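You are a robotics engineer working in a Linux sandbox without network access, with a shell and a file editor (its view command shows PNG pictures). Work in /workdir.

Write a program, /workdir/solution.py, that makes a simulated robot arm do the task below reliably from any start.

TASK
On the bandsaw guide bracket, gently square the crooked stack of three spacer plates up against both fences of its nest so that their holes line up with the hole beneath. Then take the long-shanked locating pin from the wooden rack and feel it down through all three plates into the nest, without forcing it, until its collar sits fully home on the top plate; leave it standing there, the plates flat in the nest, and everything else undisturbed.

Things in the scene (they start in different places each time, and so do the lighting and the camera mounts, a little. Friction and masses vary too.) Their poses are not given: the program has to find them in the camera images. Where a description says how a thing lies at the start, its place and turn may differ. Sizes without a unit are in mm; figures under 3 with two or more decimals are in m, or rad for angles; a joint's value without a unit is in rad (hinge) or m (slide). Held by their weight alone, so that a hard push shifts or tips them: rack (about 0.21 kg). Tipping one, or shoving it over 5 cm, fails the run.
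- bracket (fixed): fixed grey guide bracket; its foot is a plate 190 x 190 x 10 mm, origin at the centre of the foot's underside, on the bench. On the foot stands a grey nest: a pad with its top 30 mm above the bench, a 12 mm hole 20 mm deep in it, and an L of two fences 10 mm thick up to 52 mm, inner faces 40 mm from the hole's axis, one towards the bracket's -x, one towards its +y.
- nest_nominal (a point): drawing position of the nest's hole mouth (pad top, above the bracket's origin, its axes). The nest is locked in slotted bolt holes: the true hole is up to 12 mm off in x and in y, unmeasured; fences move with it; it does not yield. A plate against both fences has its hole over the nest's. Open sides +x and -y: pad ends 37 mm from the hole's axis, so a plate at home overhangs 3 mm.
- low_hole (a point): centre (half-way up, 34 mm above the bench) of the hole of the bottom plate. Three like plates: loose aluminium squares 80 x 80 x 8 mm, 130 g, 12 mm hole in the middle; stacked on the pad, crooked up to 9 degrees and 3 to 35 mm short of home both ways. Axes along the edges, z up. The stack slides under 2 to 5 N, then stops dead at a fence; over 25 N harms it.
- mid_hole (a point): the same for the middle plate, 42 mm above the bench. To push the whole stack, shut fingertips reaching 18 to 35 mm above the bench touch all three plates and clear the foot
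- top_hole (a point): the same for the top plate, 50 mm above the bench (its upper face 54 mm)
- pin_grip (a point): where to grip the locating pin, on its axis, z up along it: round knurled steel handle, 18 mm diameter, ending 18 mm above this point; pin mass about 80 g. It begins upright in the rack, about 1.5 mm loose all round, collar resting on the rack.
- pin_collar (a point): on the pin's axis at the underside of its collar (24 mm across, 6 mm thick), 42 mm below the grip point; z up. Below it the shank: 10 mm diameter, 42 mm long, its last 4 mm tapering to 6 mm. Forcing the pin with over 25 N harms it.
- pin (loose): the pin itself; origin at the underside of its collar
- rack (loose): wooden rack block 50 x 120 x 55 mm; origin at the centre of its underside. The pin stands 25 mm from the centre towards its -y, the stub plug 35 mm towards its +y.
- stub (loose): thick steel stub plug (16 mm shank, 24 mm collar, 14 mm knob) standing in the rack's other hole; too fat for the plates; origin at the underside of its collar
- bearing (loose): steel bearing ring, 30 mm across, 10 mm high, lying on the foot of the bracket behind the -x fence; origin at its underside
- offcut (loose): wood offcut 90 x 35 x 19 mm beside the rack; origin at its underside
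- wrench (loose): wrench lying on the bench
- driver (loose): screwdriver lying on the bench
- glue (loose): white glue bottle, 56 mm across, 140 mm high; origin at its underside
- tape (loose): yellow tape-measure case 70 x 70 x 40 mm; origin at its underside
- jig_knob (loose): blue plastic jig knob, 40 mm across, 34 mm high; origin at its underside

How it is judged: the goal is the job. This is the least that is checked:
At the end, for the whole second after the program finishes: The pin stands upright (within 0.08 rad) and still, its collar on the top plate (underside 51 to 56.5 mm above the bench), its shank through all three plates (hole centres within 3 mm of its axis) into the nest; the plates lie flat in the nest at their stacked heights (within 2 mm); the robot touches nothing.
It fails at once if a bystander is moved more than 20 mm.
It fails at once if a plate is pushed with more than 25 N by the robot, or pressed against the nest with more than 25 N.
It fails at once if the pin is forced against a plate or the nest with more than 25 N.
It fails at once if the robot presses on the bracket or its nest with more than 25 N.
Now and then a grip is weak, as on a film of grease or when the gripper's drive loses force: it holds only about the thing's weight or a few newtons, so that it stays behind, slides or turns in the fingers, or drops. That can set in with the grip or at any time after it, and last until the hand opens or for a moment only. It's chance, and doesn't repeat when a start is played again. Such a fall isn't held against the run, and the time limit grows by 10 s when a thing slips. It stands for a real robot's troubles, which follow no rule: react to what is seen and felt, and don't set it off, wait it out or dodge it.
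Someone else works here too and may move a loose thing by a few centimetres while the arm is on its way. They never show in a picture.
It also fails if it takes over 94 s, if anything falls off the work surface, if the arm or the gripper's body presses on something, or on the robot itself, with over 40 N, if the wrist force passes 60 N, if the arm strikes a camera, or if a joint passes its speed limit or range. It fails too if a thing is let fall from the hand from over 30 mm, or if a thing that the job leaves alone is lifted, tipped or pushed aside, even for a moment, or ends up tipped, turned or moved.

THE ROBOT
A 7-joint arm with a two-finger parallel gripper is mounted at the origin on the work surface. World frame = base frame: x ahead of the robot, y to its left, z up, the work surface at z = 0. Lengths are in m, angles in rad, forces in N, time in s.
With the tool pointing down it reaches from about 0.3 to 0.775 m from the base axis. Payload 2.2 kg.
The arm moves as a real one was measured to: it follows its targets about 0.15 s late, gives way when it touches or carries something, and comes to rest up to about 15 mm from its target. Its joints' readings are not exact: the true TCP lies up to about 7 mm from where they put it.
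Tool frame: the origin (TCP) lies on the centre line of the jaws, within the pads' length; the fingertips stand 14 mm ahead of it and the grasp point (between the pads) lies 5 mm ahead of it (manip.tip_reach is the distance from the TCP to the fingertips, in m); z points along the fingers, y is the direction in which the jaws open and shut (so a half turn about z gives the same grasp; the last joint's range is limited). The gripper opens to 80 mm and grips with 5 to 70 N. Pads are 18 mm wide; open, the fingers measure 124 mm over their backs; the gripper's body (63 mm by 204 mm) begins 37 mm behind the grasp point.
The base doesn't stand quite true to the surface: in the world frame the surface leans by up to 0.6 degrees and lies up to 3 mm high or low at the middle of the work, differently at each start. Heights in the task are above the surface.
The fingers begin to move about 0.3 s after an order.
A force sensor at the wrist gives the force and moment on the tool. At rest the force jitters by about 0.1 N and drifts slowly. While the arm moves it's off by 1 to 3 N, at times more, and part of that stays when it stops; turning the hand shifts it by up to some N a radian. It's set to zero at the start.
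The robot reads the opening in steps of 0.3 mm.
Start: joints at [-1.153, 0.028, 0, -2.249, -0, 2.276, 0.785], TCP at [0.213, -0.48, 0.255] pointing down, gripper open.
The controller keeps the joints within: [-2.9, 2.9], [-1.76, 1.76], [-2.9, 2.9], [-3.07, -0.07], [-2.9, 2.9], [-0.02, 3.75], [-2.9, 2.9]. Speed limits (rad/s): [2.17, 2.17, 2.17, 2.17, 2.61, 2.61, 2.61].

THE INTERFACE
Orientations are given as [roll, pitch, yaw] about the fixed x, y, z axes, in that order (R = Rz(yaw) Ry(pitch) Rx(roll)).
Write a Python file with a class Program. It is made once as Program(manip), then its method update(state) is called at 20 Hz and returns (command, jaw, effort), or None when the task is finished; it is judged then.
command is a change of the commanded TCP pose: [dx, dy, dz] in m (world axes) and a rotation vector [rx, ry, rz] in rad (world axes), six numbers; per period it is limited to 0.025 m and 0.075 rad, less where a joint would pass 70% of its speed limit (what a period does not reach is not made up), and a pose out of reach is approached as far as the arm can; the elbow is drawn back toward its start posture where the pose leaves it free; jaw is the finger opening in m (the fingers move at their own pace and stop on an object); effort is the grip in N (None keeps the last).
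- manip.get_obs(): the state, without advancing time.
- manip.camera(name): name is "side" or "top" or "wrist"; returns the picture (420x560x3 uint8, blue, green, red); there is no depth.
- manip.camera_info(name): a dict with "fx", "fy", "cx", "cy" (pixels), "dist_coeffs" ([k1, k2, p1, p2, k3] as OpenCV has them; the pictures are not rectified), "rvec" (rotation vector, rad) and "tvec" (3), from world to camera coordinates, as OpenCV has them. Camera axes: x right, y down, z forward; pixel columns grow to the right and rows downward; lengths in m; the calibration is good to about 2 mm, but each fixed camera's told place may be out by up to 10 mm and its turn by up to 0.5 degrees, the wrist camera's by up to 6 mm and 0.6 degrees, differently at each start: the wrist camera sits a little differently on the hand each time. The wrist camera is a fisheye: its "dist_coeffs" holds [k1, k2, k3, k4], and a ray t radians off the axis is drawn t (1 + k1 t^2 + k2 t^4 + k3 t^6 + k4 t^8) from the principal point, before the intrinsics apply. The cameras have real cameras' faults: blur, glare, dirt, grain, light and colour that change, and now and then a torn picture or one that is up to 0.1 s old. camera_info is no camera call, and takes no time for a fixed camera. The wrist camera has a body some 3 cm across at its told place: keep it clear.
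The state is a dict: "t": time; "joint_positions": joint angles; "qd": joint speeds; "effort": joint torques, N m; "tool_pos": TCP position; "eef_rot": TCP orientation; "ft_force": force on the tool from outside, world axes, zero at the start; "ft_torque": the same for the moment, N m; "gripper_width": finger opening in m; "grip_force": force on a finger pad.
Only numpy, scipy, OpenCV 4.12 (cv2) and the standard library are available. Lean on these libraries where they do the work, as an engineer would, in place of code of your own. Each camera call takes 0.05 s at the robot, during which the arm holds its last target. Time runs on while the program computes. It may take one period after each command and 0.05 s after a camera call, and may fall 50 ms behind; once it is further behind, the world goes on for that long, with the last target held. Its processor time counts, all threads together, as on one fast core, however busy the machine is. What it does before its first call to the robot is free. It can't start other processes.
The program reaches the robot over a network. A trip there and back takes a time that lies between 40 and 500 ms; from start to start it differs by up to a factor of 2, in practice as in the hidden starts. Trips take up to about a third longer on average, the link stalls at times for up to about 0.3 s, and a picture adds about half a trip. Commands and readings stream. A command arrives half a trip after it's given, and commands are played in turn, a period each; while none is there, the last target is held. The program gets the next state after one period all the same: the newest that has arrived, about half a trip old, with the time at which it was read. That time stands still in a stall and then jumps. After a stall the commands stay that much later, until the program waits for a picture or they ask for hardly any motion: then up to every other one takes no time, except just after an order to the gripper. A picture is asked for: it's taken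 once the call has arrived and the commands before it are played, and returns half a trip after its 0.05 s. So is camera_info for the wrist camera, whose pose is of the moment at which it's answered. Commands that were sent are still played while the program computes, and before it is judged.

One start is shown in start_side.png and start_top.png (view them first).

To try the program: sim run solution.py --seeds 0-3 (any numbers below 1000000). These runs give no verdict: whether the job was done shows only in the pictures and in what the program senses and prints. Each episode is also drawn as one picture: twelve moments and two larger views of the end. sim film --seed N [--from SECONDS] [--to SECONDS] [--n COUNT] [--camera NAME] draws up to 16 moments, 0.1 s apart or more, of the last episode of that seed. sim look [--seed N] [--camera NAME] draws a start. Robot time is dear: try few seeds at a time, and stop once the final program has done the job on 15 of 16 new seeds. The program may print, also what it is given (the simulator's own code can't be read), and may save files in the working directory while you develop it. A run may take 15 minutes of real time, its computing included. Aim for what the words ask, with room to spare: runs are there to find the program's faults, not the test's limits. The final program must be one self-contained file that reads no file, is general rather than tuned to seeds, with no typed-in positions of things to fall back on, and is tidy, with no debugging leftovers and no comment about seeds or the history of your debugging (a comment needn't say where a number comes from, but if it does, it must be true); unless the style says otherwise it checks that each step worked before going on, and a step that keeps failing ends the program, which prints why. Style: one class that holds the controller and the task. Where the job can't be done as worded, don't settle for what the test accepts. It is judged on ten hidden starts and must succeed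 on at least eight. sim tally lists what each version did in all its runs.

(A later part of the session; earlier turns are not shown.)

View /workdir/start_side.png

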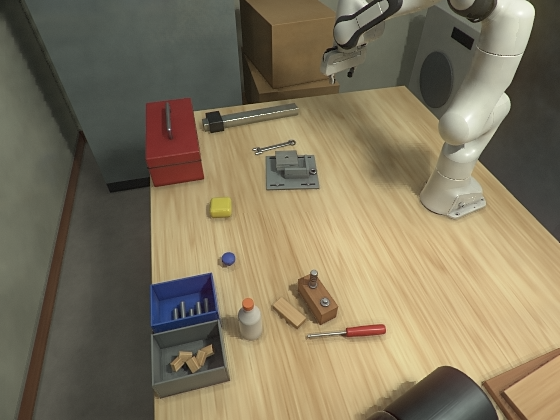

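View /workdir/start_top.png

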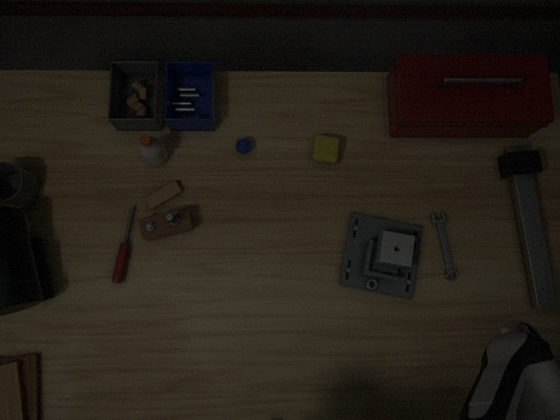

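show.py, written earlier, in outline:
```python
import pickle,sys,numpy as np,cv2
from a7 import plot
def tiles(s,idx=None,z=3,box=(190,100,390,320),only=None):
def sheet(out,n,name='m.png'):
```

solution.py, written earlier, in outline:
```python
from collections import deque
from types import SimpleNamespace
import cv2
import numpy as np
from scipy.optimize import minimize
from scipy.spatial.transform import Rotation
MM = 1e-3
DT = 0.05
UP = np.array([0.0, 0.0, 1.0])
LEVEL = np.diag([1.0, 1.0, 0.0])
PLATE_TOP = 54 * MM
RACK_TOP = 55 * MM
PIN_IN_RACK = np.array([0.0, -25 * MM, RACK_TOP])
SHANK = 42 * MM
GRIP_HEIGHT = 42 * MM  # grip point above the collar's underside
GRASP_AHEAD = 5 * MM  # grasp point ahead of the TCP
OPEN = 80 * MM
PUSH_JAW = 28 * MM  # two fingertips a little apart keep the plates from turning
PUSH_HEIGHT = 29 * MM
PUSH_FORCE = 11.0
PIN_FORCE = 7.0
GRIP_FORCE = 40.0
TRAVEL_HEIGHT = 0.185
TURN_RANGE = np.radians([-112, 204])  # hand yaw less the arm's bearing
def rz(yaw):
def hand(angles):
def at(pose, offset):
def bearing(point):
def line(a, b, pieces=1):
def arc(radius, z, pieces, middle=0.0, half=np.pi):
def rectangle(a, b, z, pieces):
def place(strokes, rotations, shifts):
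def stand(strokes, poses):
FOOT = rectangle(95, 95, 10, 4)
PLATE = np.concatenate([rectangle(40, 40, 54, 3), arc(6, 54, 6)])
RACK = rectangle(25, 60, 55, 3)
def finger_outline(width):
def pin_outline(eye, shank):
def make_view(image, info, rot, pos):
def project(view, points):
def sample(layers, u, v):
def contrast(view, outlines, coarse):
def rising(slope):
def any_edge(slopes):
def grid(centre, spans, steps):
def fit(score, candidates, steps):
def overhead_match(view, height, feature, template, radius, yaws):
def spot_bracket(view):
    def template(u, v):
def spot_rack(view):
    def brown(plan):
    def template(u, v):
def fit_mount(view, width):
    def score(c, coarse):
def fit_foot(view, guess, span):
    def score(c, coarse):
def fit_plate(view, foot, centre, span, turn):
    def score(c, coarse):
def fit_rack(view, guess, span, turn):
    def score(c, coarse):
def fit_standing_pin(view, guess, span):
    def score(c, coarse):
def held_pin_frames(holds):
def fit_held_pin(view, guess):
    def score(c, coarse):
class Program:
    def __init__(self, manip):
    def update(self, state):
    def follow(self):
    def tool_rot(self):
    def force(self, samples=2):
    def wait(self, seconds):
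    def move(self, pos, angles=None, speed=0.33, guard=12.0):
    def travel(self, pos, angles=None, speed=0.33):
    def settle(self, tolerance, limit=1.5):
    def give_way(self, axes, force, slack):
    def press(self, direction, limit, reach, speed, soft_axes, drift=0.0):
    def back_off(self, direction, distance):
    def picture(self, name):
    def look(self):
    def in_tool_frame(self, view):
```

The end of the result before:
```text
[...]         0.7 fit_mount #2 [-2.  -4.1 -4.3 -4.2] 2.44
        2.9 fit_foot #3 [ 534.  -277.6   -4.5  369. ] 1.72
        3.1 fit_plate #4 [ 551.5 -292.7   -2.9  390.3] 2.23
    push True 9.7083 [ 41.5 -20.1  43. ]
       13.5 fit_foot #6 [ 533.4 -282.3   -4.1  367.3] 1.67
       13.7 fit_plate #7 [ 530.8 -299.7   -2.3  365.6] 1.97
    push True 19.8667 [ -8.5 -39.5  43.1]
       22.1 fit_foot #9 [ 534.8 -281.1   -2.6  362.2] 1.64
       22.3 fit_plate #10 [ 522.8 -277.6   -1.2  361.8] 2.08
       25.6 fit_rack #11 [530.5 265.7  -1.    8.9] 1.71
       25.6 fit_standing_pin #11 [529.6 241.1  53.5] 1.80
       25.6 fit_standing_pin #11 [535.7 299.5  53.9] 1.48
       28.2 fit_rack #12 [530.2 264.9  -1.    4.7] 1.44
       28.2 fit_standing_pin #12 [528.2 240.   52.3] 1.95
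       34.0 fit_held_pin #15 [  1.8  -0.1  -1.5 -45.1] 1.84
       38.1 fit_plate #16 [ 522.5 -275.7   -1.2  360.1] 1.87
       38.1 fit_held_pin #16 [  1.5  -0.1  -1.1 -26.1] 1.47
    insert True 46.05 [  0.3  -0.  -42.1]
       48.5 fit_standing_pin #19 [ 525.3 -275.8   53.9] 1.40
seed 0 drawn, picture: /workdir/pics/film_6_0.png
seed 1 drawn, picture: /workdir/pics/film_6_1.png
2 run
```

```bash
cd /workdir; python3 -c "
from show import *
I=[5,8,10,12,13,14,15,16,17,18,19]
sheet(tiles(0,I,z=3,box=(215,140,375,320))+[tiles(0,[5],z=3,box=(215,140,375,320))[0]*0]+tiles(1,I,z=3,box=(215,140,375,320)),6)
cv2.imwrite('m2.png',np.vstack([trace(0),trace(1)]))"
```

View /workdir/m.png

View /workdir/m2.png

View /workdir/pics/film_6_0.png

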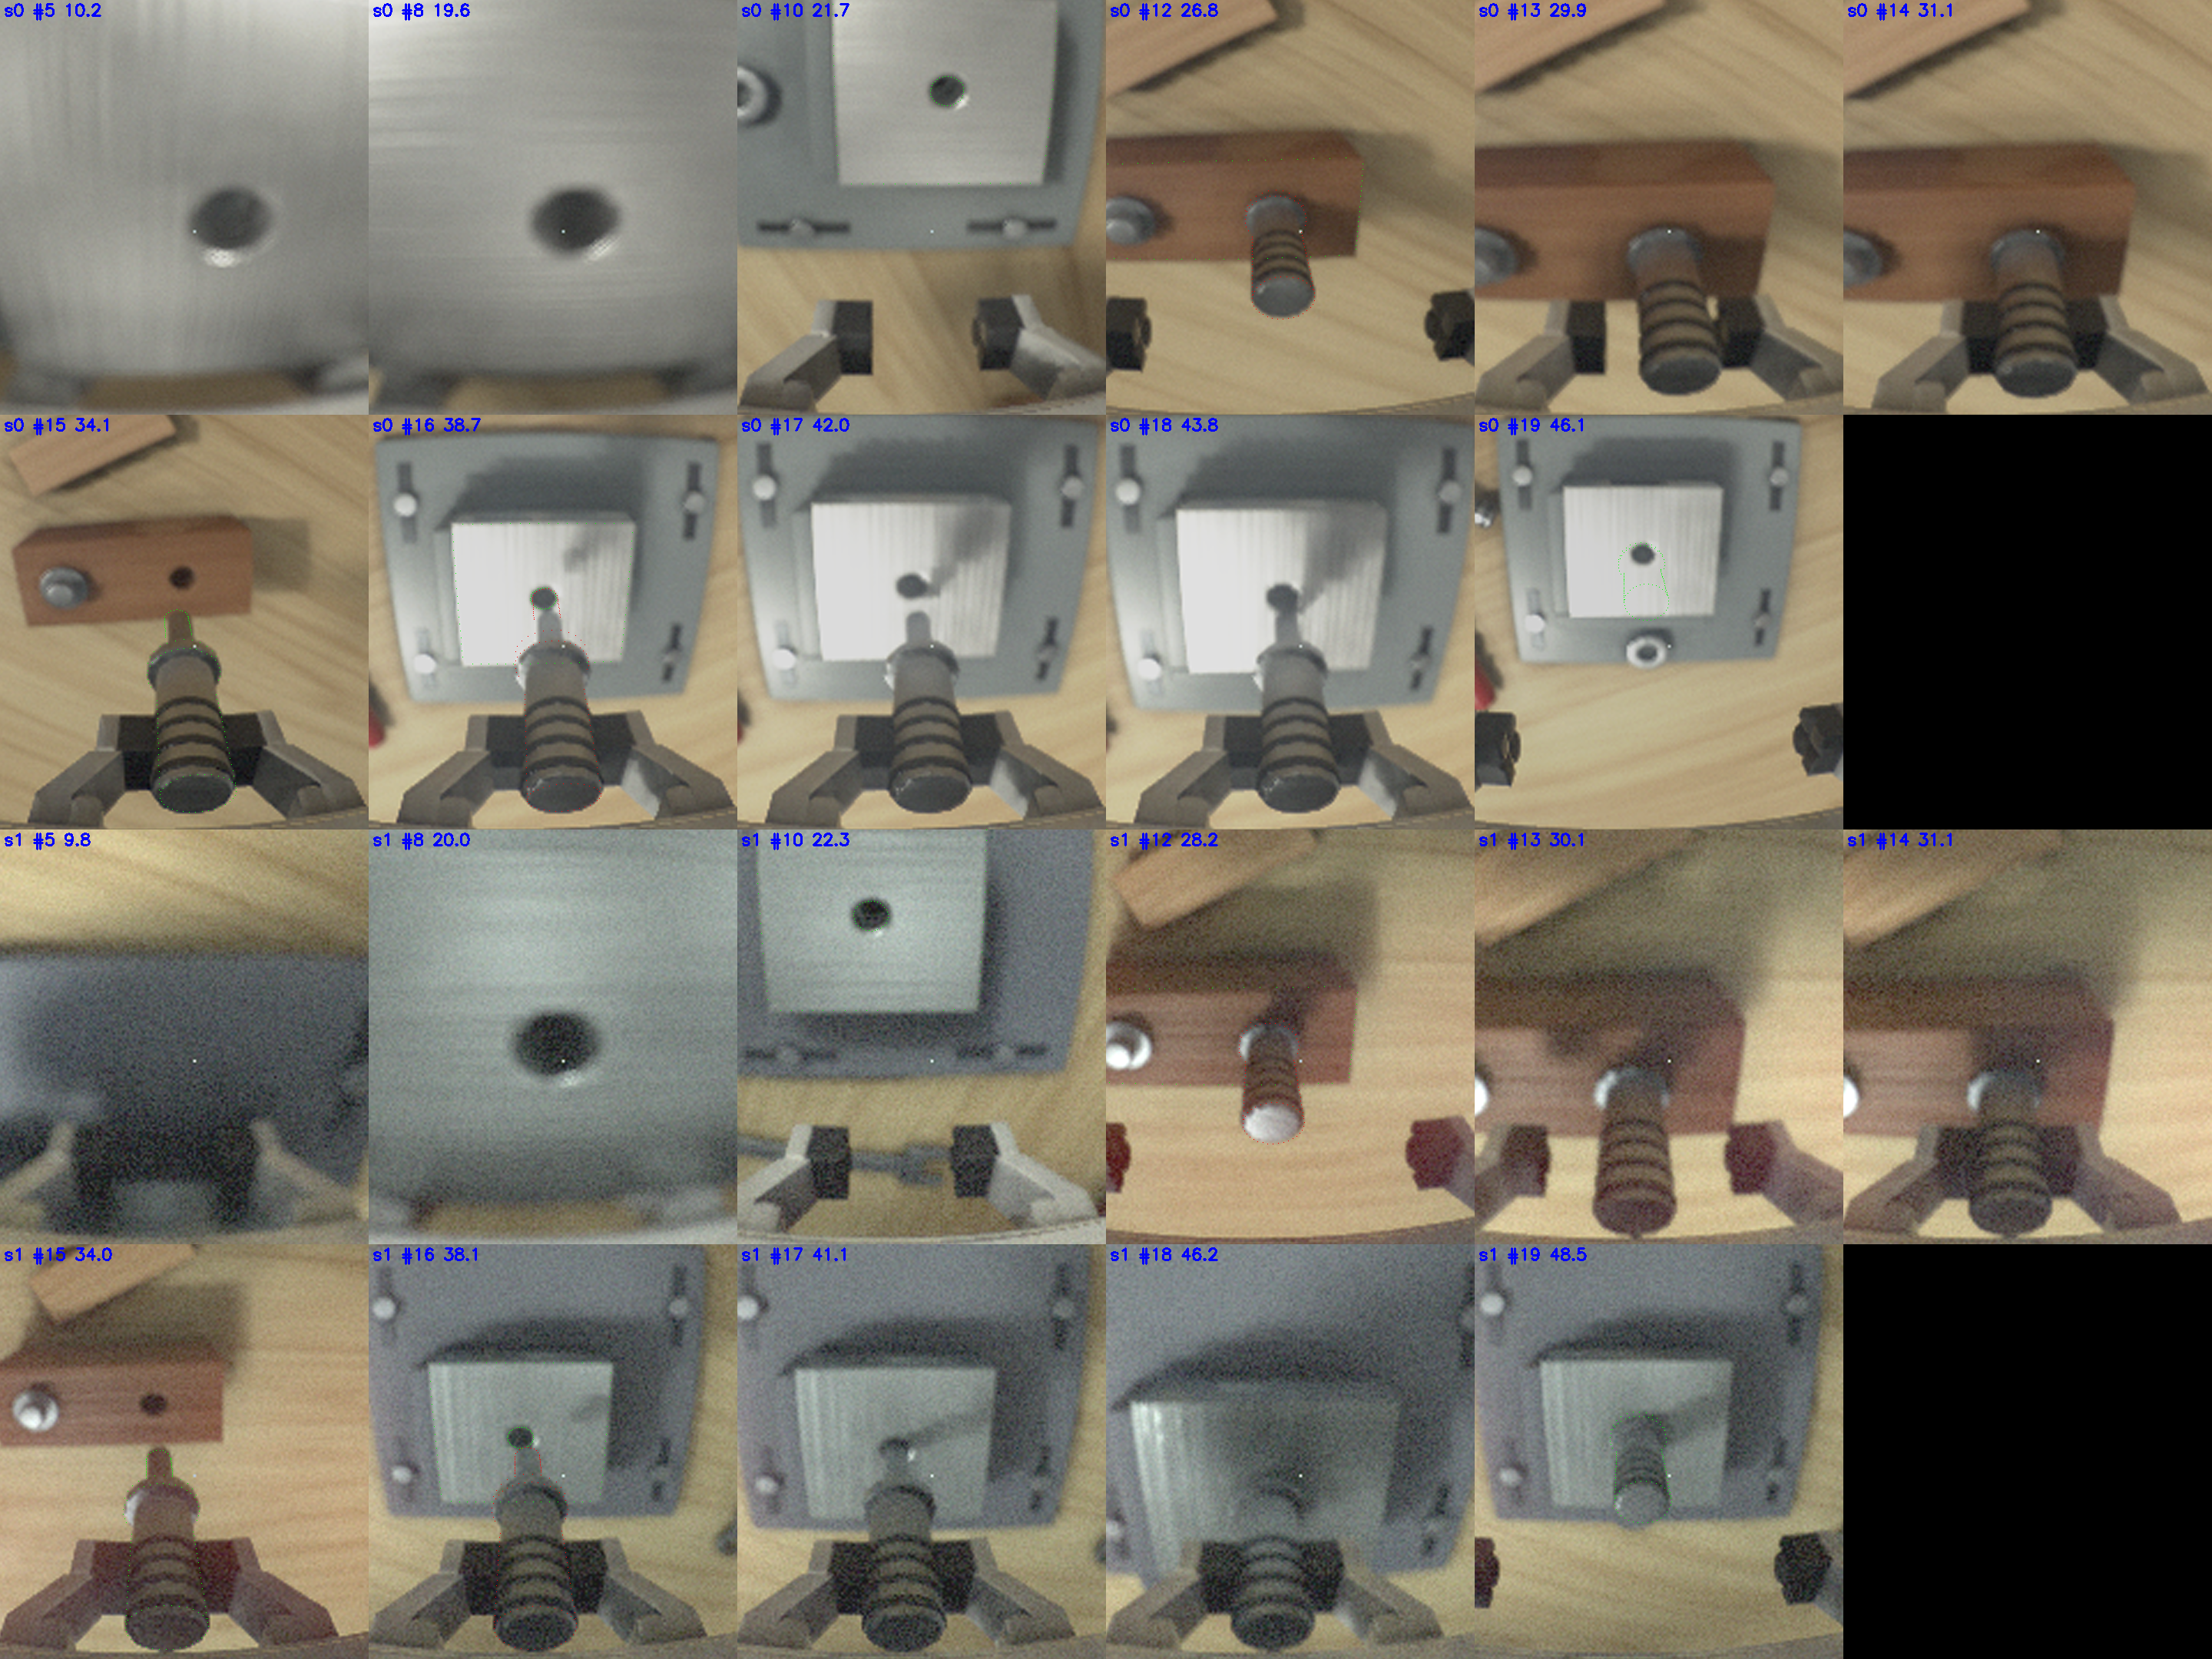

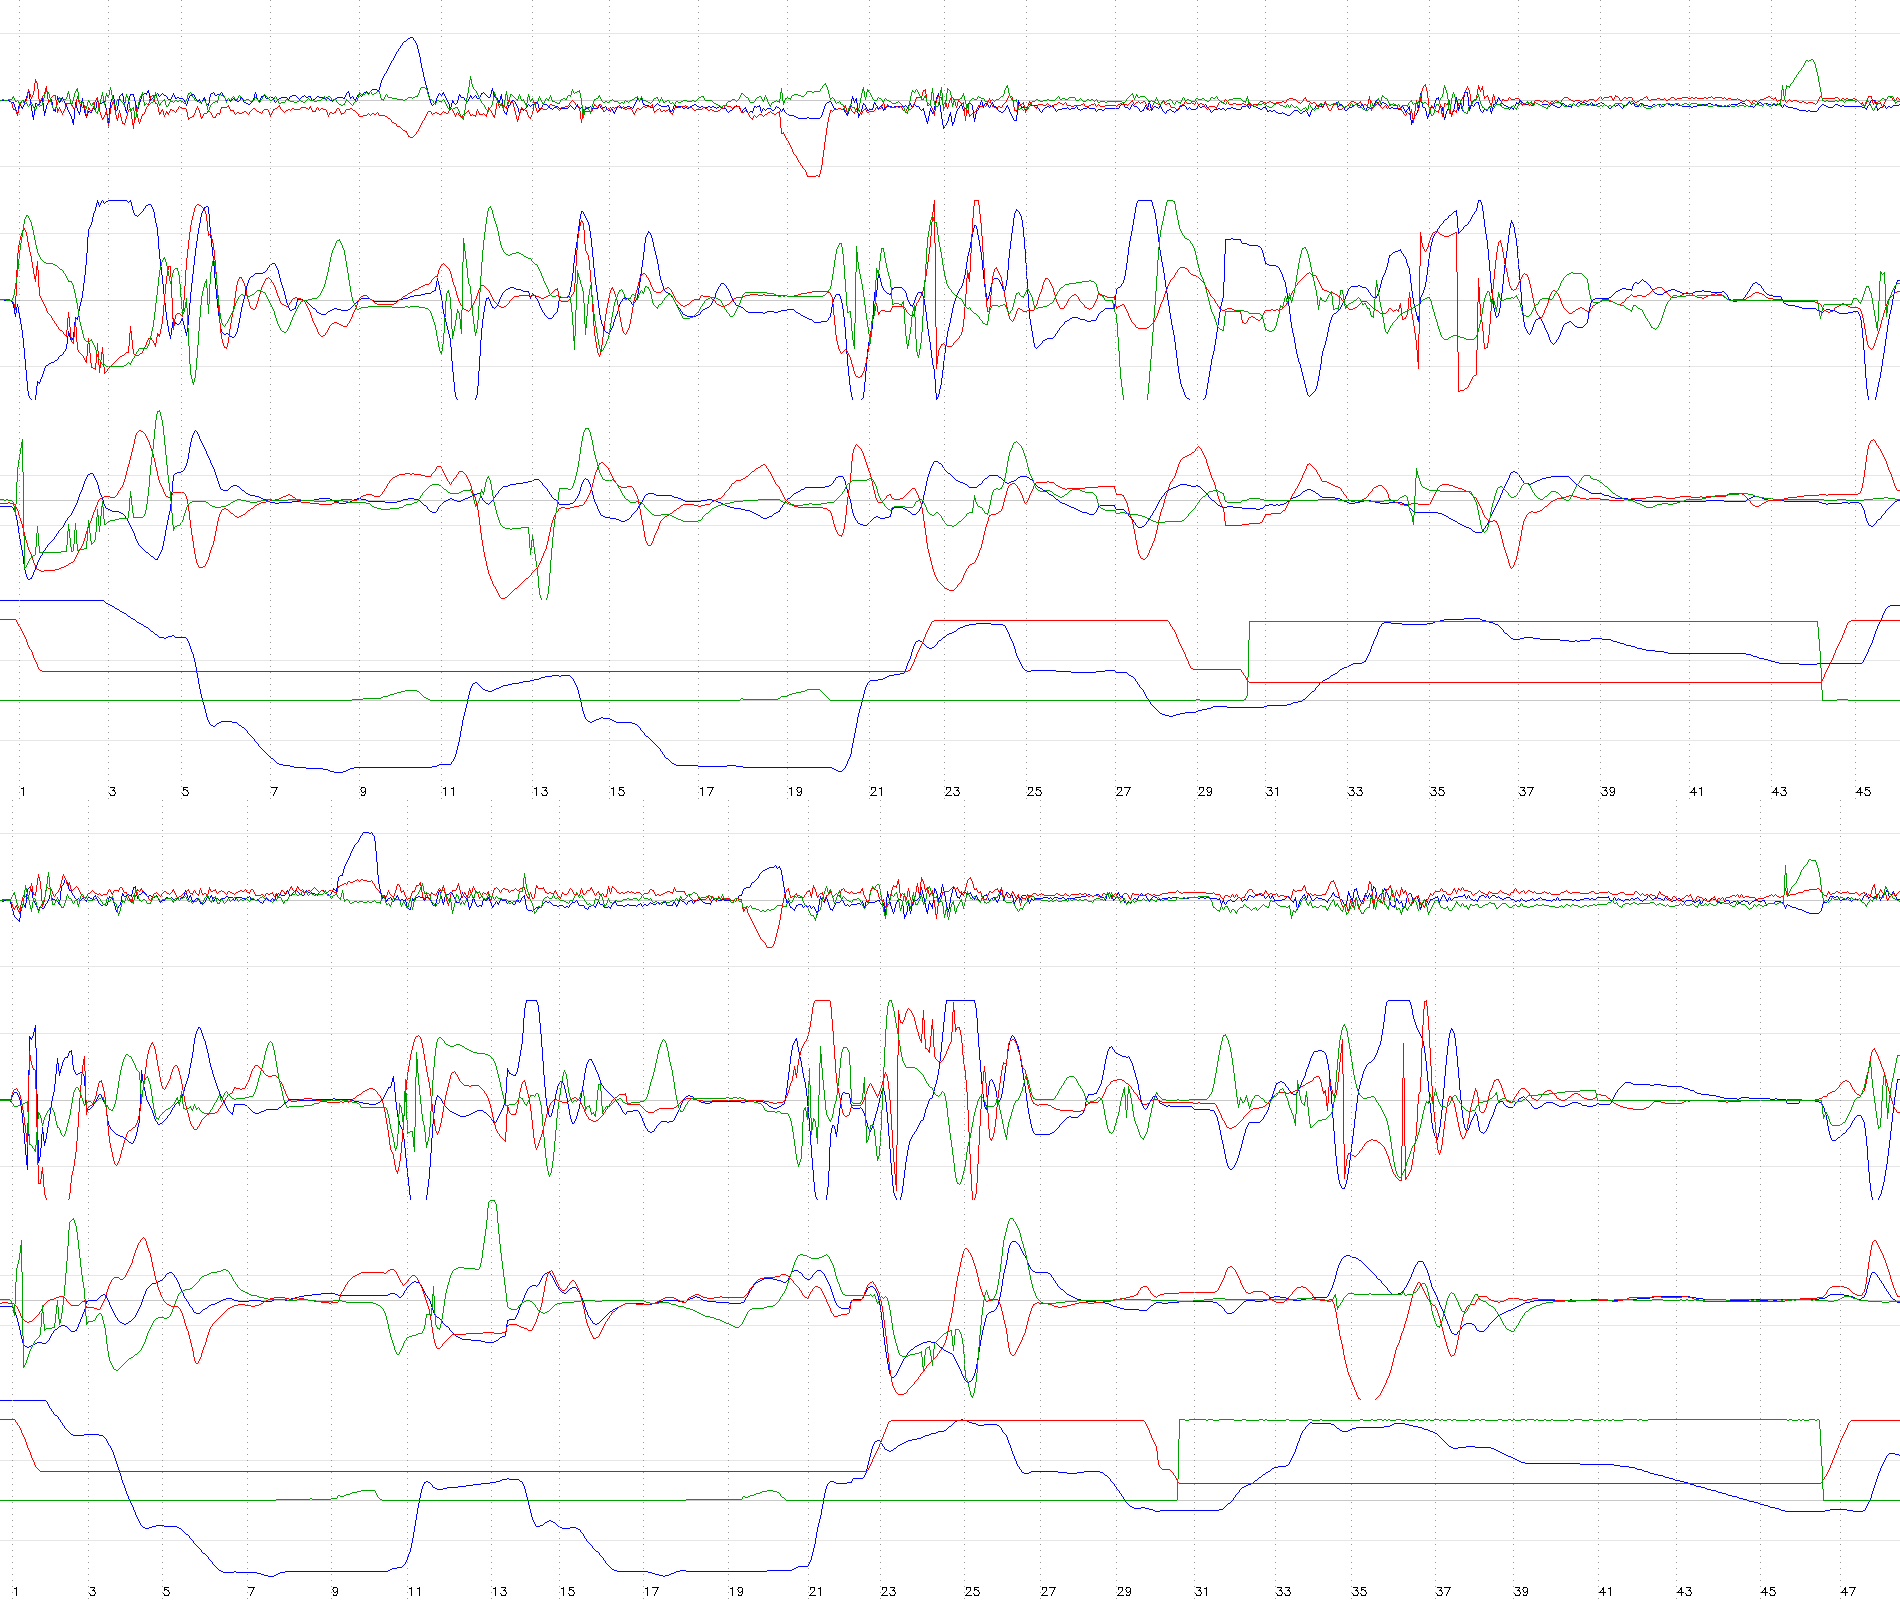

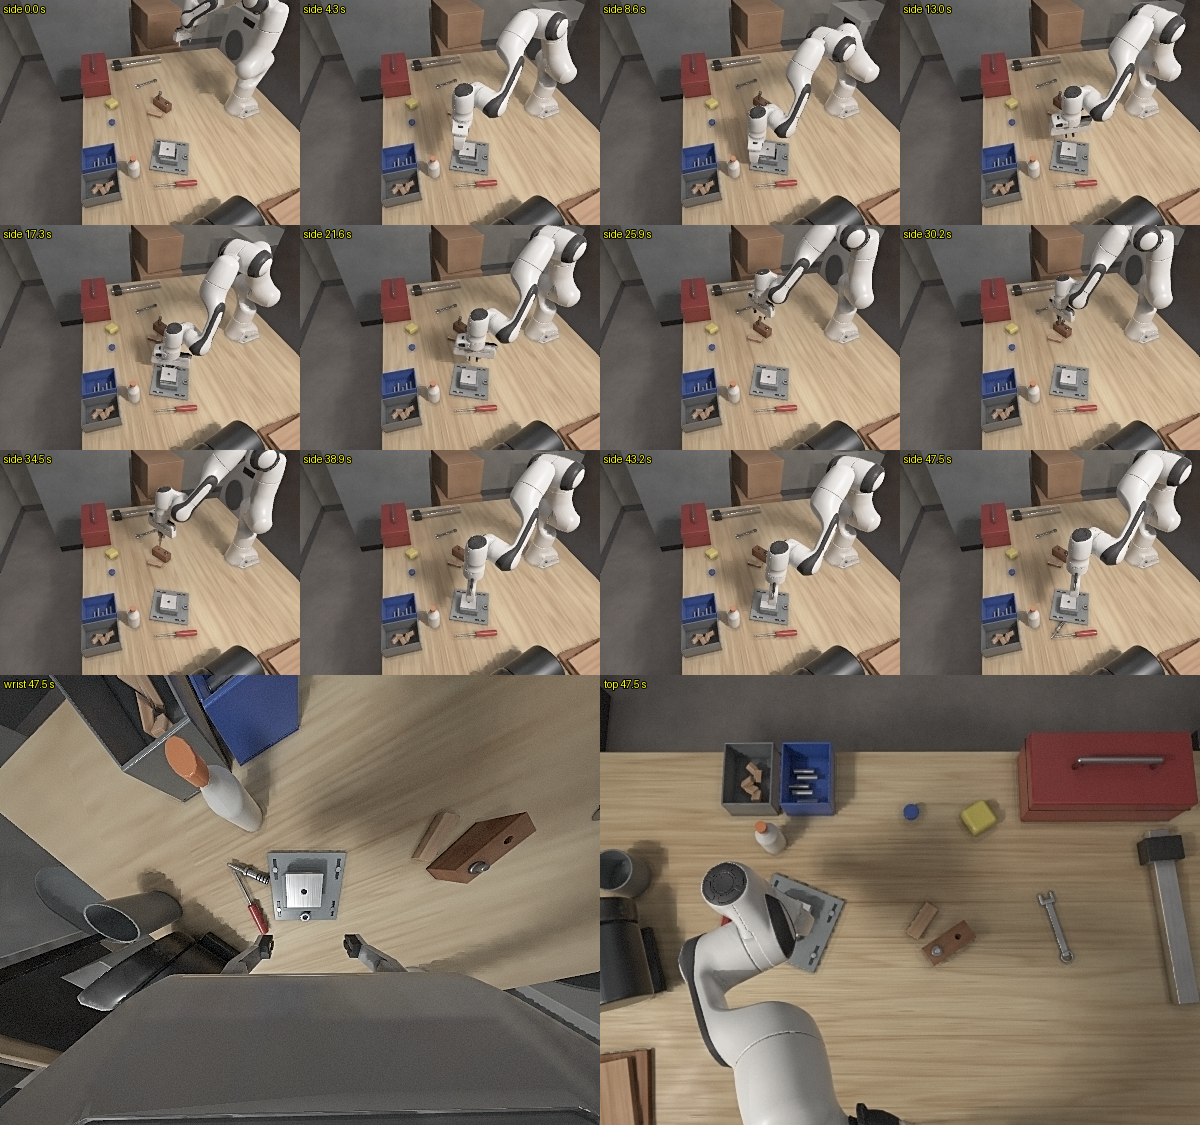

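```bash
cd /workdir; python3 -c "
from show import *
b=(255,180,335,320)
sheet(tiles(0,[12,15,17],z=7,box=b)+tiles(1,[15,16,19],z=7,box=b),3)
np.set_printoptions(precision=1,suppress=True,linewidth=200)
log=pickle.load(open('d/s0.pkl','rb'))[0]
for l in [l for l in log if 26.5<l[0]['t']<33.5][::2]: print('%.2f'%l[0]['t'],l[1]*1e3,l[0]['tool_pos']*1e3,l[3]*1e3,l[4]*1e3)
for s in (0,1):
  T=np.array([l[0]['t'] for l in pickle.load(open(f'd/s{s}.pkl','rb'))[0]]);d=np.diff(T);print([(round(t,1),round(float(x),2)) for t,x in zip(T.tolist(),d) if x>.09 or x<.01])
"
```

View /workdir/m.png

```text
26.54 [ 477.4 -145.   139.2] [ 478.9 -144.7  138. ] [-4.8  0.9  3.7  3.4  6.4 13.9] [-1.5 -0.4  1.3 -5.3  5.1  2.3]
26.64 [ 477.4 -145.   139. ] [ 478.8 -145.2  138.3] [-5.2  0.9  4.   2.5  7.7 13.8] [-1.1  0.5  0.5 -2.6  5.3 -2.1]
26.86 [ 477.4 -144.9  136.7] [ 478.1 -145.4  139. ] [-5.5  1.   4.1  1.9  9.  12.9] [-0.8  0.3  0.2 -2.1  5.4 -3.7]
26.92 [ 477.5 -144.7  132.2] [ 478.  -145.2  139.1] [-5.7  1.1  4.1  1.4 10.3 11.9] [-0.7  0.2 -0.  -2.1  5.4 -4.2]
26.92 [ 477.6 -144.5  127.5] [ 478.  -145.2  139.1] [-5.7  1.1  4.1  1.4 10.3 11.9] [-0.7  0.2 -0.  -2.1  5.4 -4.2]
27.16 [ 477.6 -144.3  122.8] [ 476.6 -144.3  137.9] [-5.6  1.   3.9  1.  10.6 11.4] [ 0.8 -0.6 -1.2 -3.7  2.4 -5.2]
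27.26 [ 477.7 -144.2  118.1] [ 476.4 -144.4  137.8] [-5.3  0.9  2.8  0.3 11.  10.3] [ 1.  -0.4 -5.6 -3.7  2.1 -5.1]
27.36 [ 477.8 -144.   113.4] [ 475.6 -144.   137.1] [-4.9  0.8  1.4 -0.6 11.2  9.3] [ 2.  -0.5 -9.6 -4.5  0.3 -5.2]
27.46 [ 477.9 -143.8  108.8] [ 473.4 -143.1  134.9] [-4.   0.5 -0.1 -1.8 10.5  8.1] [  4.2  -1.3 -12.1  -6.6  -4.9  -5.6]
27.56 [ 477.9 -143.6  104.3] [ 471.5 -142.3  131.3] [-2.6  0.1 -1.6 -3.6  8.4  7. ] [  6.2  -1.9 -13.1  -9.  -12.4  -5.8]
27.66 [ 478.  -143.5  101.9] [ 469.8 -141.8  125.9] [-1.1 -0.4 -3.1 -5.8  4.3  5.7] [  8.   -2.2 -12.4 -11.  -20.8  -6. ]
27.76 [ 478.  -143.5  101.7] [ 469.2 -141.6  119. ] [ 0.6 -1.  -4.8 -8.3 -1.1  4.2] [  8.6  -2.2 -10.3 -10.6 -23.6  -6.5]
27.86 [ 478.  -143.5  101.7] [ 469.4 -141.5  111.9] [  2.4  -1.7  -6.6 -10.6  -6.7   2.4] [  8.5  -2.1  -7.6  -8.6 -22.4  -7.4]
27.95 [ 478.  -143.5  101.7] [ 470.3 -141.6  105.9] [  4.2  -2.2  -8.1 -12.3 -11.7   0.4] [  7.7  -1.8  -4.   -6.1 -18.8  -8.3]
28.05 [ 478.  -143.5  101.7] [ 472.1 -142.1  100.5] [  6.   -2.7  -8.  -13.2 -15.3  -1.8] [  5.9  -1.3   1.2  -3.  -13.   -8.9]
28.16 [ 478.  -143.5  101.7] [ 474.5 -143.1   96.7] [  7.2  -2.9  -6.7 -13.3 -17.1  -4. ] [ 3.5 -0.4  5.   0.4 -5.5 -9. ]
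28.26 [ 478.  -143.5  101.7] [ 476.7 -144.    94.9] [  7.7  -2.8  -4.9 -12.7 -17.2  -6.2] [ 1.2  0.5  6.9  2.8  0.9 -8.7]
28.36 [ 478.  -143.5  101.7] [ 478.7 -144.7   93.9] [  7.6  -2.4  -3.1 -11.7 -16.1  -8.4] [-0.7  1.3  7.9  4.3  5.7 -8.5]
28.46 [ 478.  -143.5  101.7] [ 480.8 -145.2   94.3] [  6.9  -1.9  -1.3 -10.5 -14.  -10.5] [-2.8  1.8  7.4  4.9  9.1 -8.5]
28.56 [ 478.  -143.5  101.7] [ 483.2 -145.7   95.9] [  5.6  -1.3   0.5  -9.1 -10.9 -12.6] [-5.2  2.3  5.8  5.8 13.8 -8.7]
28.66 [ 478.  -143.5  101.7] [ 484.8 -145.9   96.9] [  3.8  -0.6   2.   -7.6  -6.8 -14.7] [-6.8  2.4  4.8  6.1 16.9 -8. ]
28.75 [ 478.  -143.5  101.7] [ 485.3 -145.7   97.2] [  2.    0.1   3.3  -6.1  -2.4 -16.4] [-7.4  2.3  4.5  5.9 17.9 -6.6]
28.86 [ 478.  -143.5  101.7] [ 485.6 -145.4   97.5] [  0.2   0.7   4.6  -4.7   2.2 -17.7] [-7.6  1.9  4.2  5.5 18.6 -4.4]
28.96 [ 478.  -143.5  101.7] [ 486.1 -145.2   98.5] [ -1.6   1.3   5.7  -3.3   7.2 -18.4] [-8.2  1.8  3.2  5.6 20.7 -2.1]
29.06 [ 478.  -143.5  101.7] [ 486.2 -145.    99.7] [ -3.4   1.8   6.4  -2.   12.5 -18.4] [-8.2  1.6  2.   4.9 20.5  0.2]
29.15 [ 478.  -143.5  101.7] [ 485.3 -144.6  100.7] [ -5.2   2.1   6.8  -1.2  17.  -18. ] [-7.3  1.1  1.   3.1 17.   2. ]
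29.26 [ 478.  -143.5  101.7] [ 483.5 -144.   101.9] [ -7.    2.3   6.8  -0.8  20.2 -17.3] [-5.6  0.5 -0.2  1.1 11.9  3.2]
29.36 [ 478.  -143.5  101.7] [ 481.6 -143.5  103.1] [ -8.2   2.4   6.5  -0.8  22.2 -16.4] [-3.6  0.  -1.3 -0.6  6.5  3.7]
29.46 [ 478.  -143.5  101.7] [ 479.6 -143.   103.8] [ -8.9   2.3   5.9  -1.3  22.8 -15.5] [-1.6 -0.5 -2.1 -2.2  1.1  3.4]
29.56 [ 478.  -143.5  101.7] [ 477.7 -142.7  104. ] [ -8.9   2.    5.2  -2.   22.2 -14.8] [ 0.3 -0.8 -2.3 -3.1 -3.2  2.7]
29.99 [ 478.  -143.5  101.7] [ 473.4 -142.8  102.6] [ -7.5   1.8   5.   -2.7  19.7 -15. ] [  4.5  -0.7  -0.8  -2.8 -10.1  -0.9]
30.09 [ 478.  -143.5  101.7] [ 473.4 -142.8  102.5] [ -6.2   1.6   4.7  -3.4  17.2 -15.2] [  4.6  -0.6  -0.8  -2.8 -10.2  -1.1]
30.15 [ 478.  -143.5  101.7] [ 473.4 -142.6  102.5] [ -4.8   1.4   4.5  -4.1  14.6 -15.5] [  4.5  -0.8  -0.8  -2.9 -10.1  -0.9]
30.15 [ 478.  -143.5  101.7] [ 473.4 -142.6  102.5] [ -4.8   1.4   4.5  -4.1  14.6 -15.5] [  4.5  -0.8  -0.8  -2.9 -10.1  -0.9]
30.39 [ 478.  -143.5  101.7] [ 473.7 -141.7  102.6] [ -3.5   0.9   4.2  -5.   12.2 -15.5] [ 4.2 -1.7 -0.8 -3.5 -9.9 -0.1]
30.49 [ 478.  -143.5  101.7] [ 473.9 -142.2  102.7] [ -2.3   0.5   3.9  -5.8   9.8 -15.4] [ 4.1 -1.3 -1.  -3.3 -9.5  0.5]
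30.59 [ 478.  -143.5  101.7] [ 473.9 -142.2  102.7] [ -1.1   0.1   3.6  -6.7   7.4 -15.3] [ 4.1 -1.3 -1.  -3.5 -9.4  0.6]
30.69 [ 478.  -143.5  101.7] [ 474.  -142.   102.7] [  0.1  -0.4   3.3  -7.6   5.1 -15.1] [ 4.  -1.5 -1.  -3.6 -9.3  0.4]
30.79 [ 478.  -143.5  101.7] [ 474.2 -142.2  103. ] [  1.3  -0.8   3.   -8.4   2.8 -15.1] [ 3.7 -1.2 -1.2 -3.2 -8.7  0.3]
31.19 [ 478.  -143.5  101.9] [ 475.8 -142.9  104. ] [  2.1  -1.    2.3  -8.9   1.4 -15.1] [ 2.7 -0.8 -2.3 -2.  -5.8 -0.3]
31.29 [ 478.  -143.5  102.8] [ 475.9 -142.9  104.1] [  2.9  -1.2   1.6  -9.4  -0.  -15.2] [ 2.6 -0.7 -2.3 -2.  -5.6 -0.3]
31.39 [ 478.  -143.5  104.9] [ 475.9 -142.9  104.1] [  3.6  -1.5   1.   -9.9  -1.4 -15.3] [ 2.5 -0.7 -1.8 -2.  -5.6 -0.1]
31.49 [ 478.  -143.5  107.7] [ 476.2 -142.9  104.1] [  4.3  -1.7   0.8 -10.4  -2.7 -15.3] [ 2.2 -0.7 -0.4 -1.9 -5.2 -0. ]
31.59 [ 478.  -143.5  110.7] [ 477.1 -143.2  104.6] [  4.7  -1.8   0.7 -10.8  -3.7 -15.3] [ 1.2 -0.4  0.3 -1.3 -3.7 -0.1]
31.69 [ 478.  -143.5  113.7] [ 478.8 -143.6  105.8] [  4.7  -1.8   0.8 -10.9  -4.  -15.3] [-0.7  0.1  0.5 -0.2 -0.5 -0.1]
31.79 [ 478.  -143.5  116.7] [ 480.6 -144.2  107.1] [  4.   -1.6   0.8 -10.7  -3.5 -15.3] [-3.   0.8  0.7  1.   3.2 -0.2]
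31.89 [ 478.  -143.5  119.7] [ 481.9 -144.6  108.2] [  2.9  -1.3   1.4 -10.3  -2.3 -15.4] [-4.5  1.3  2.6  2.   6.  -0.1]
31.99 [ 478.  -143.5  122.7] [ 482.7 -144.8  109.9] [  1.4  -0.9   2.4  -9.7  -0.4 -15.4] [-5.6  1.6  3.9  2.9  9.2 -0.2]
32.09 [ 478.  -143.5  125.7] [ 483.8 -145.1  113.1] [ -0.2  -0.3   3.4  -8.8   2.6 -15.5] [-7.1  2.   3.6  4.2 14.1 -0.3]
32.19 [ 478.  -143.5  128.7] [ 483.8 -145.1  117.4] [ -1.9   0.2   4.2  -7.9   5.8 -15.5] [-7.1  1.9  2.3  3.7 13.7 -0.2]
32.28 [ 478.  -143.5  131.7] [ 483.5 -145.   122.1] [ -3.5   0.7   4.4  -7.2   8.7 -15.6] [-6.6  1.7  0.6  2.8 12.  -0.1]
32.39 [ 478.  -143.5  134.7] [ 482.2 -144.5  127. ] [ -5.    1.1   4.4  -6.8  10.9 -15.6] [-5.   1.2  0.2  1.4  8.9  0.1]
32.49 [ 478.  -143.5  137.7] [ 480.6 -144.1  130.3] [ -6.    1.3   4.3  -6.6  12.6 -15.5] [-3.2  0.7 -0.1  0.9  7.3  0.1]
32.59 [ 478.  -143.5  140.7] [ 479.2 -144.   132.8] [ -6.6   1.4   4.4  -6.4  14.1 -15.5] [-1.9  0.6  0.4  1.   6.7  0.1]
32.69 [ 478.  -143.5  143.6] [ 478.5 -143.9  135.4] [ -7.    1.6   4.4  -6.2  15.5 -15.5] [-1.1  0.5 -0.7  0.8  5.8  0.1]
32.79 [ 478.  -143.5  145.6] [ 478.3 -143.7  138.4] [ -7.2   1.7   4.2  -6.   16.7 -15.5] [-0.8  0.3 -0.7  0.5  5.  -0.1]
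32.89 [ 478.  -143.5  146.6] [ 478.  -143.5  141.5] [ -7.4   1.7   4.4  -6.   17.7 -15.5] [-0.3 -0.   0.7 -0.   3.6 -0.1]
32.99 [ 478.  -143.5  146.7] [ 477.3 -143.   144. ] [ -7.2   1.6   4.3  -6.2  18.  -15.6] [ 0.6 -0.5 -0.4 -1.1  0.8 -0.2]
33.09 [ 478.  -143.5  148.7] [ 477.  -142.9  145.8] [ -7.    1.4   4.2  -6.6  18.  -15.6] [ 1.  -0.7 -0.2 -1.5 -0.5 -0.2]
33.19 [ 478.  -143.5  156.3] [ 477.  -143.   146.5] [ -6.7   1.2   4.2  -6.9  17.9 -15.7] [ 1.  -0.5  0.  -1.1 -0.4 -0.1]
33.29 [ 478.  -143.5  165.9] [ 477.  -143.3  146.7] [ -6.4   1.1   4.2  -7.   17.8 -15.7] [ 1.  -0.2  0.  -0.7 -0.2 -0.1]
33.38 [ 478.  -143.5  175.4] [ 477.  -143.4  148.9] [ -6.3   1.1   4.2  -7.1  17.9 -15.7] [ 0.9 -0.1 -0.2 -0.4  0.6 -0.2]
33.49 [ 478.  -143.5  183. ] [ 477.2 -143.2  157. ] [ -6.2   1.    4.   -7.1  18.1 -15.8] [ 0.6 -0.3 -0.7 -0.3  2.6 -0.5]
[(0.0, 0.61), (4.5, 0.42), (10.1, 0.17), (13.7, 0.28), (19.4, 0.17), (21.5, 0.38), (24.0, 0.22), (26.6, 0.17), (26.9, 0.01), (26.9, 0.0), (26.9, 0.0), (26.9, 0.0), (26.9, 0.24), (29.6, 0.38), (30.1, 0.01), (30.1, 0.0), (30.1, 0.0), (30.1, 0.19), (30.8, 0.35), (33.9, 0.17), (38.6, 0.22), (41.9, 0.17), (43.7, 0.17)]
[(0.0, 0.76), (2.8, 0.5), (9.7, 0.28), (13.4, 0.43), (19.9, 0.17), (22.0, 0.35), (25.5, 0.25), (28.1, 0.25), (29.9, 0.18), (31.0, 0.17), (33.9, 0.23), (37.9, 0.24), (41.0, 0.17), (46.0, 0.17)]
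```

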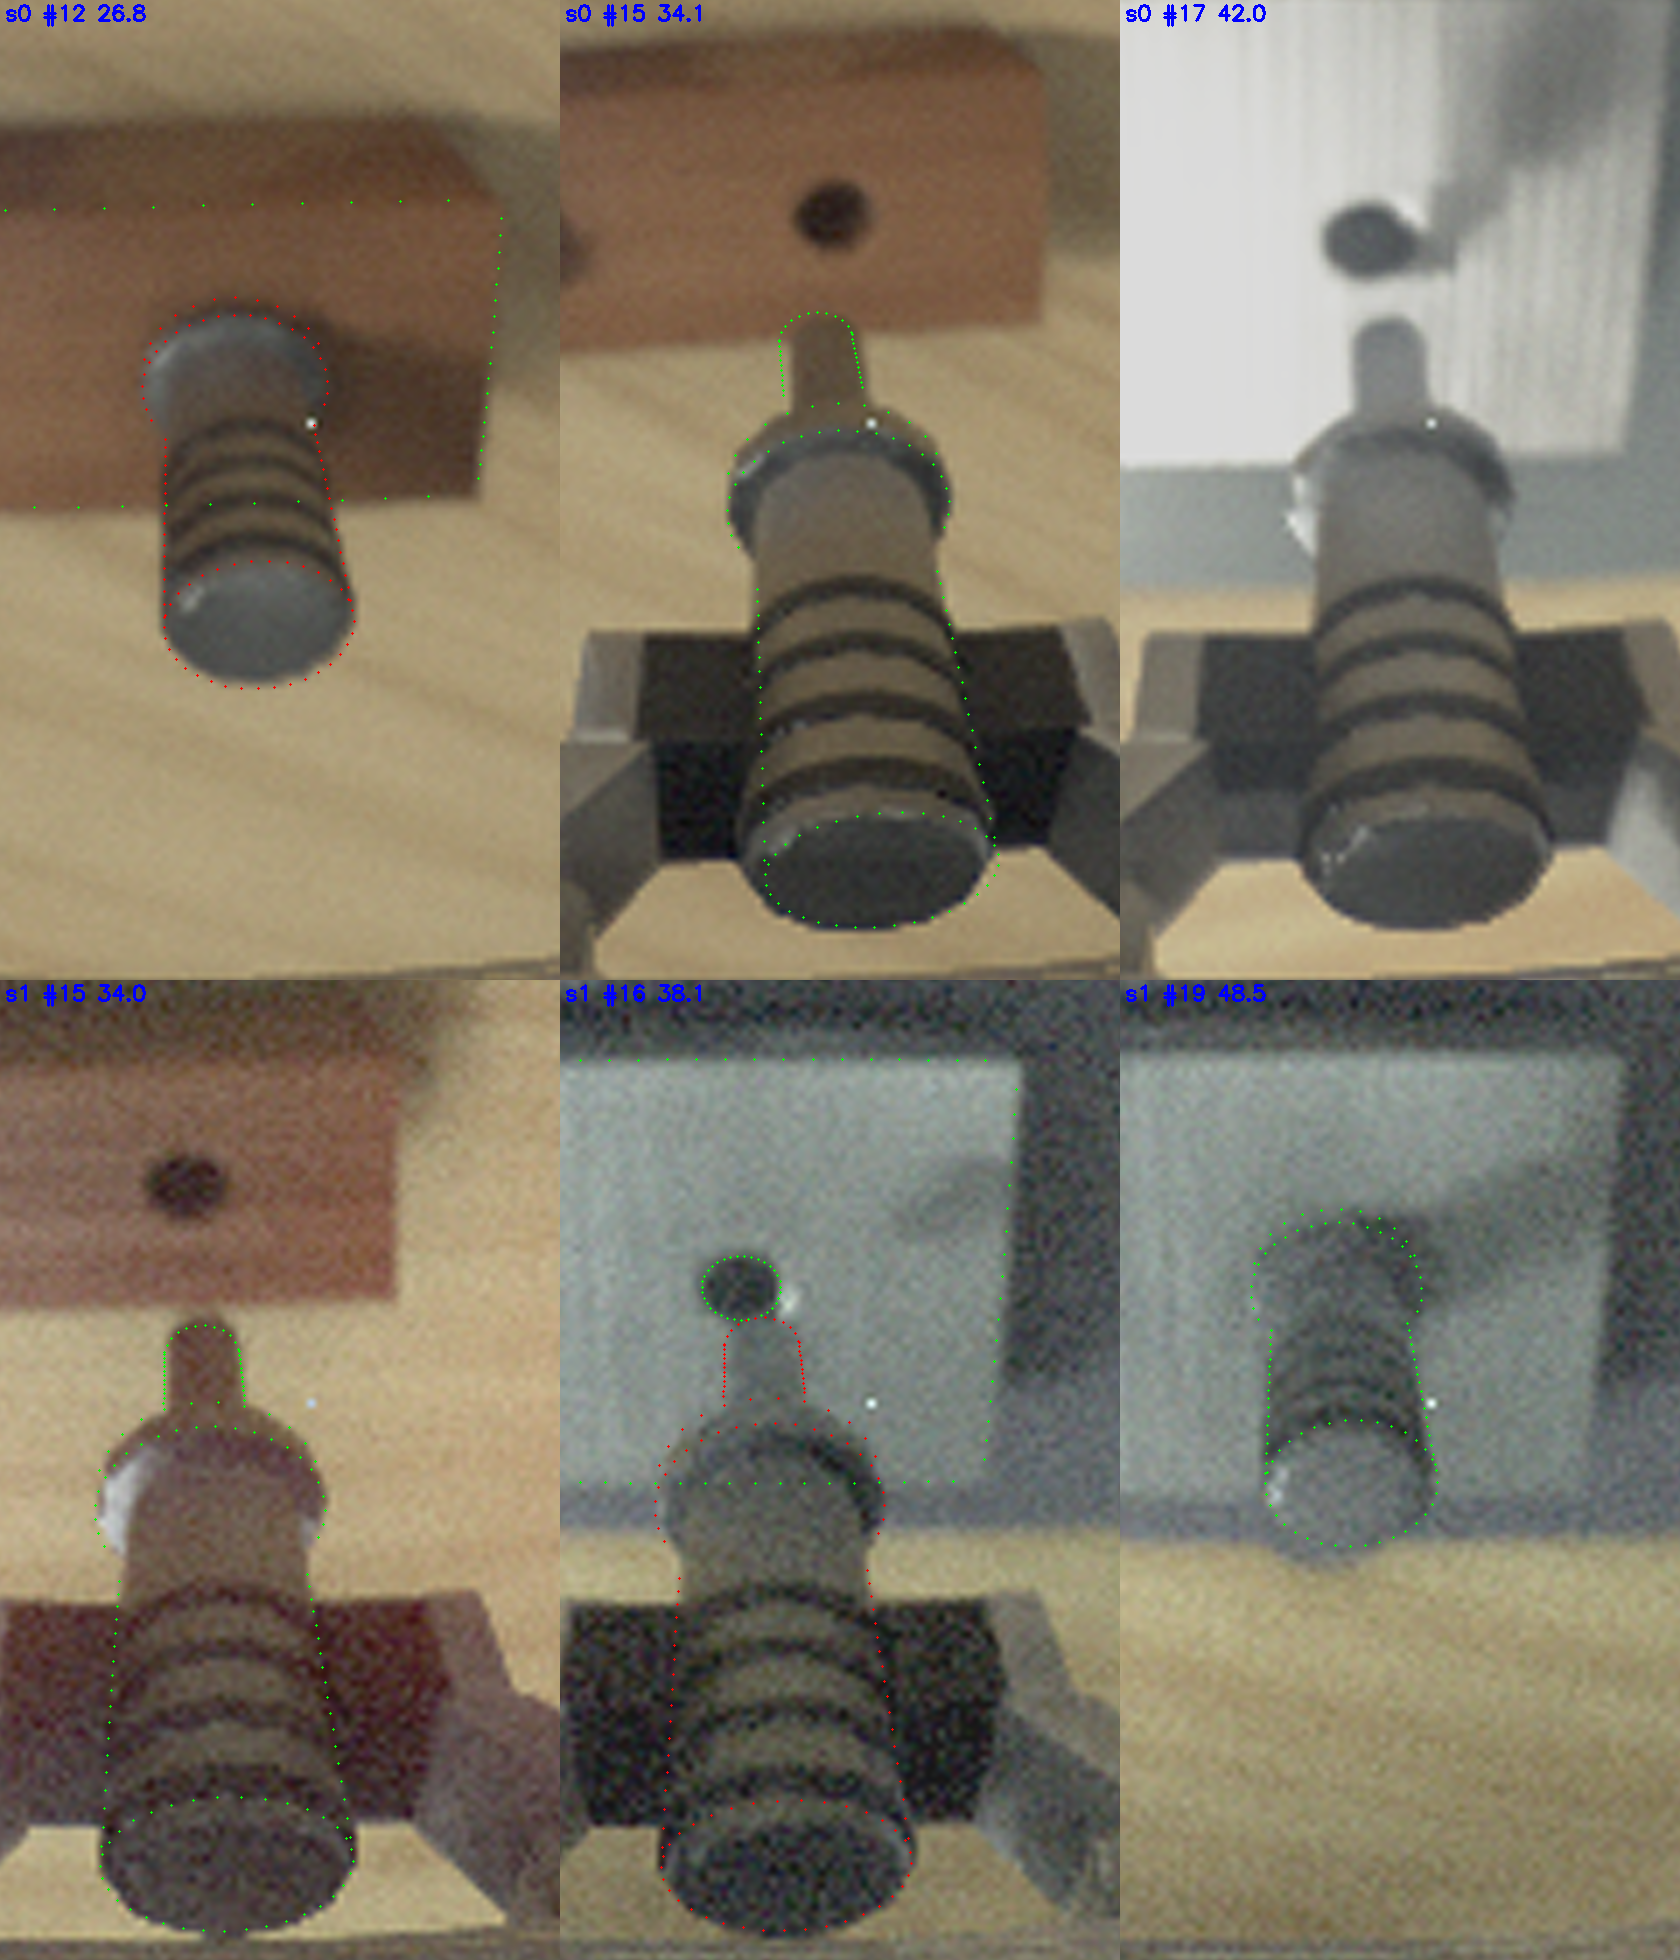

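```bash
cd /workdir; cat > a8.py <<'E'
import pickle,numpy as np,cv2
from solution import *
np.set_printoptions(precision=1,suppress=True,linewidth=200)
out=[]
for s,i,h0 in ((0,15,[.003,0,-.001,0]),(1,15,[.001,0,0,0])):
    log,pics,fits=pickle.load(open(f'd/s{s}.pkl','rb'))
    rot,pos=[f for f in fits if f[0]=='fit_held_pin'][0][5]
    v=make_view(pics[i][0],pics[i][1],rot,pos)
    h0=np.array(h0); T,O=held_pin_frames(h0[None]); eye=(pos-O[0])@T[0]; near=bearing(eye)
    st=[arc(8.7,60,4,near+np.pi,1.5),arc(12,6,4,near,1.9),arc(12,0,2,near,1.3),arc(3,-42,1,near,.8)]
    for side in (-1,1):
        a=near+side*1.46; rim=np.array([np.cos(a),np.sin(a),0]); st+=[line(9*rim+12*UP,9*rim+58*UP,3),line(5*rim-38*UP,5*rim-22*UP,2)]
    o=np.concatenate(st); steps=np.array([1*MM,.5*MM,1*MM,.015])
    h,sc=fit(lambda c,k: any_edge(contrast(v,place(o,*held_pin_frames(c)),k)),grid(h0,[3*MM,.5*MM,3*MM,.03],steps),steps); print(h*1e3,sc)
    T,O=held_pin_frames(h[None])
    Z,A=np.meshgrid(np.arange(0,65,.1),near+np.linspace(-1.6,1.6,300),indexing='ij')
    P=np.dstack([9*np.cos(A),9*np.sin(A),Z])*MM@T[0].T+O[0]
    w=cv2.remap(pics[i][0],*project(v,P),cv2.INTER_CUBIC); w=np.clip(w*(110/np.median(w)),0,255).astype('u1'); p=w[:,110:190].mean((1,2)); print([(k/10) for k in range(200,600) if p[k]==p[k-25:k+25].min()])
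    w[::50,::4]=(0,255,0); out.append(w)
    B=cv2.resize(pics[i][0],None,fx=5,fy=5,interpolation=cv2.INTER_CUBIC); B=np.clip(B*(130/np.median(B[900:1550,1275:1675])),0,255).astype('u1')
    for a,b in zip(*[x.ravel() for x in project(v,place(o,T,O))]): cv2.circle(B,(int((a+.5)*5),int((b+.5)*5)),1,(0,255,0),-1)
    out.append(B[950:1600,1275:1675])
cv2.imwrite('m.png',np.hstack(out))
E
python3 a8.py
```

View /workdir/m.png

```text
[ 0.4  1.3  3.2 26.6] 1.7766736384139212
[23.7, 30.8, 39.1, 47.6, 54.9]
[  0.3  -0.1  -0.8 -22.1] 1.9133363256991902
[22.2, 26.4, 32.7, 41.0, 49.5, 58.2]
```

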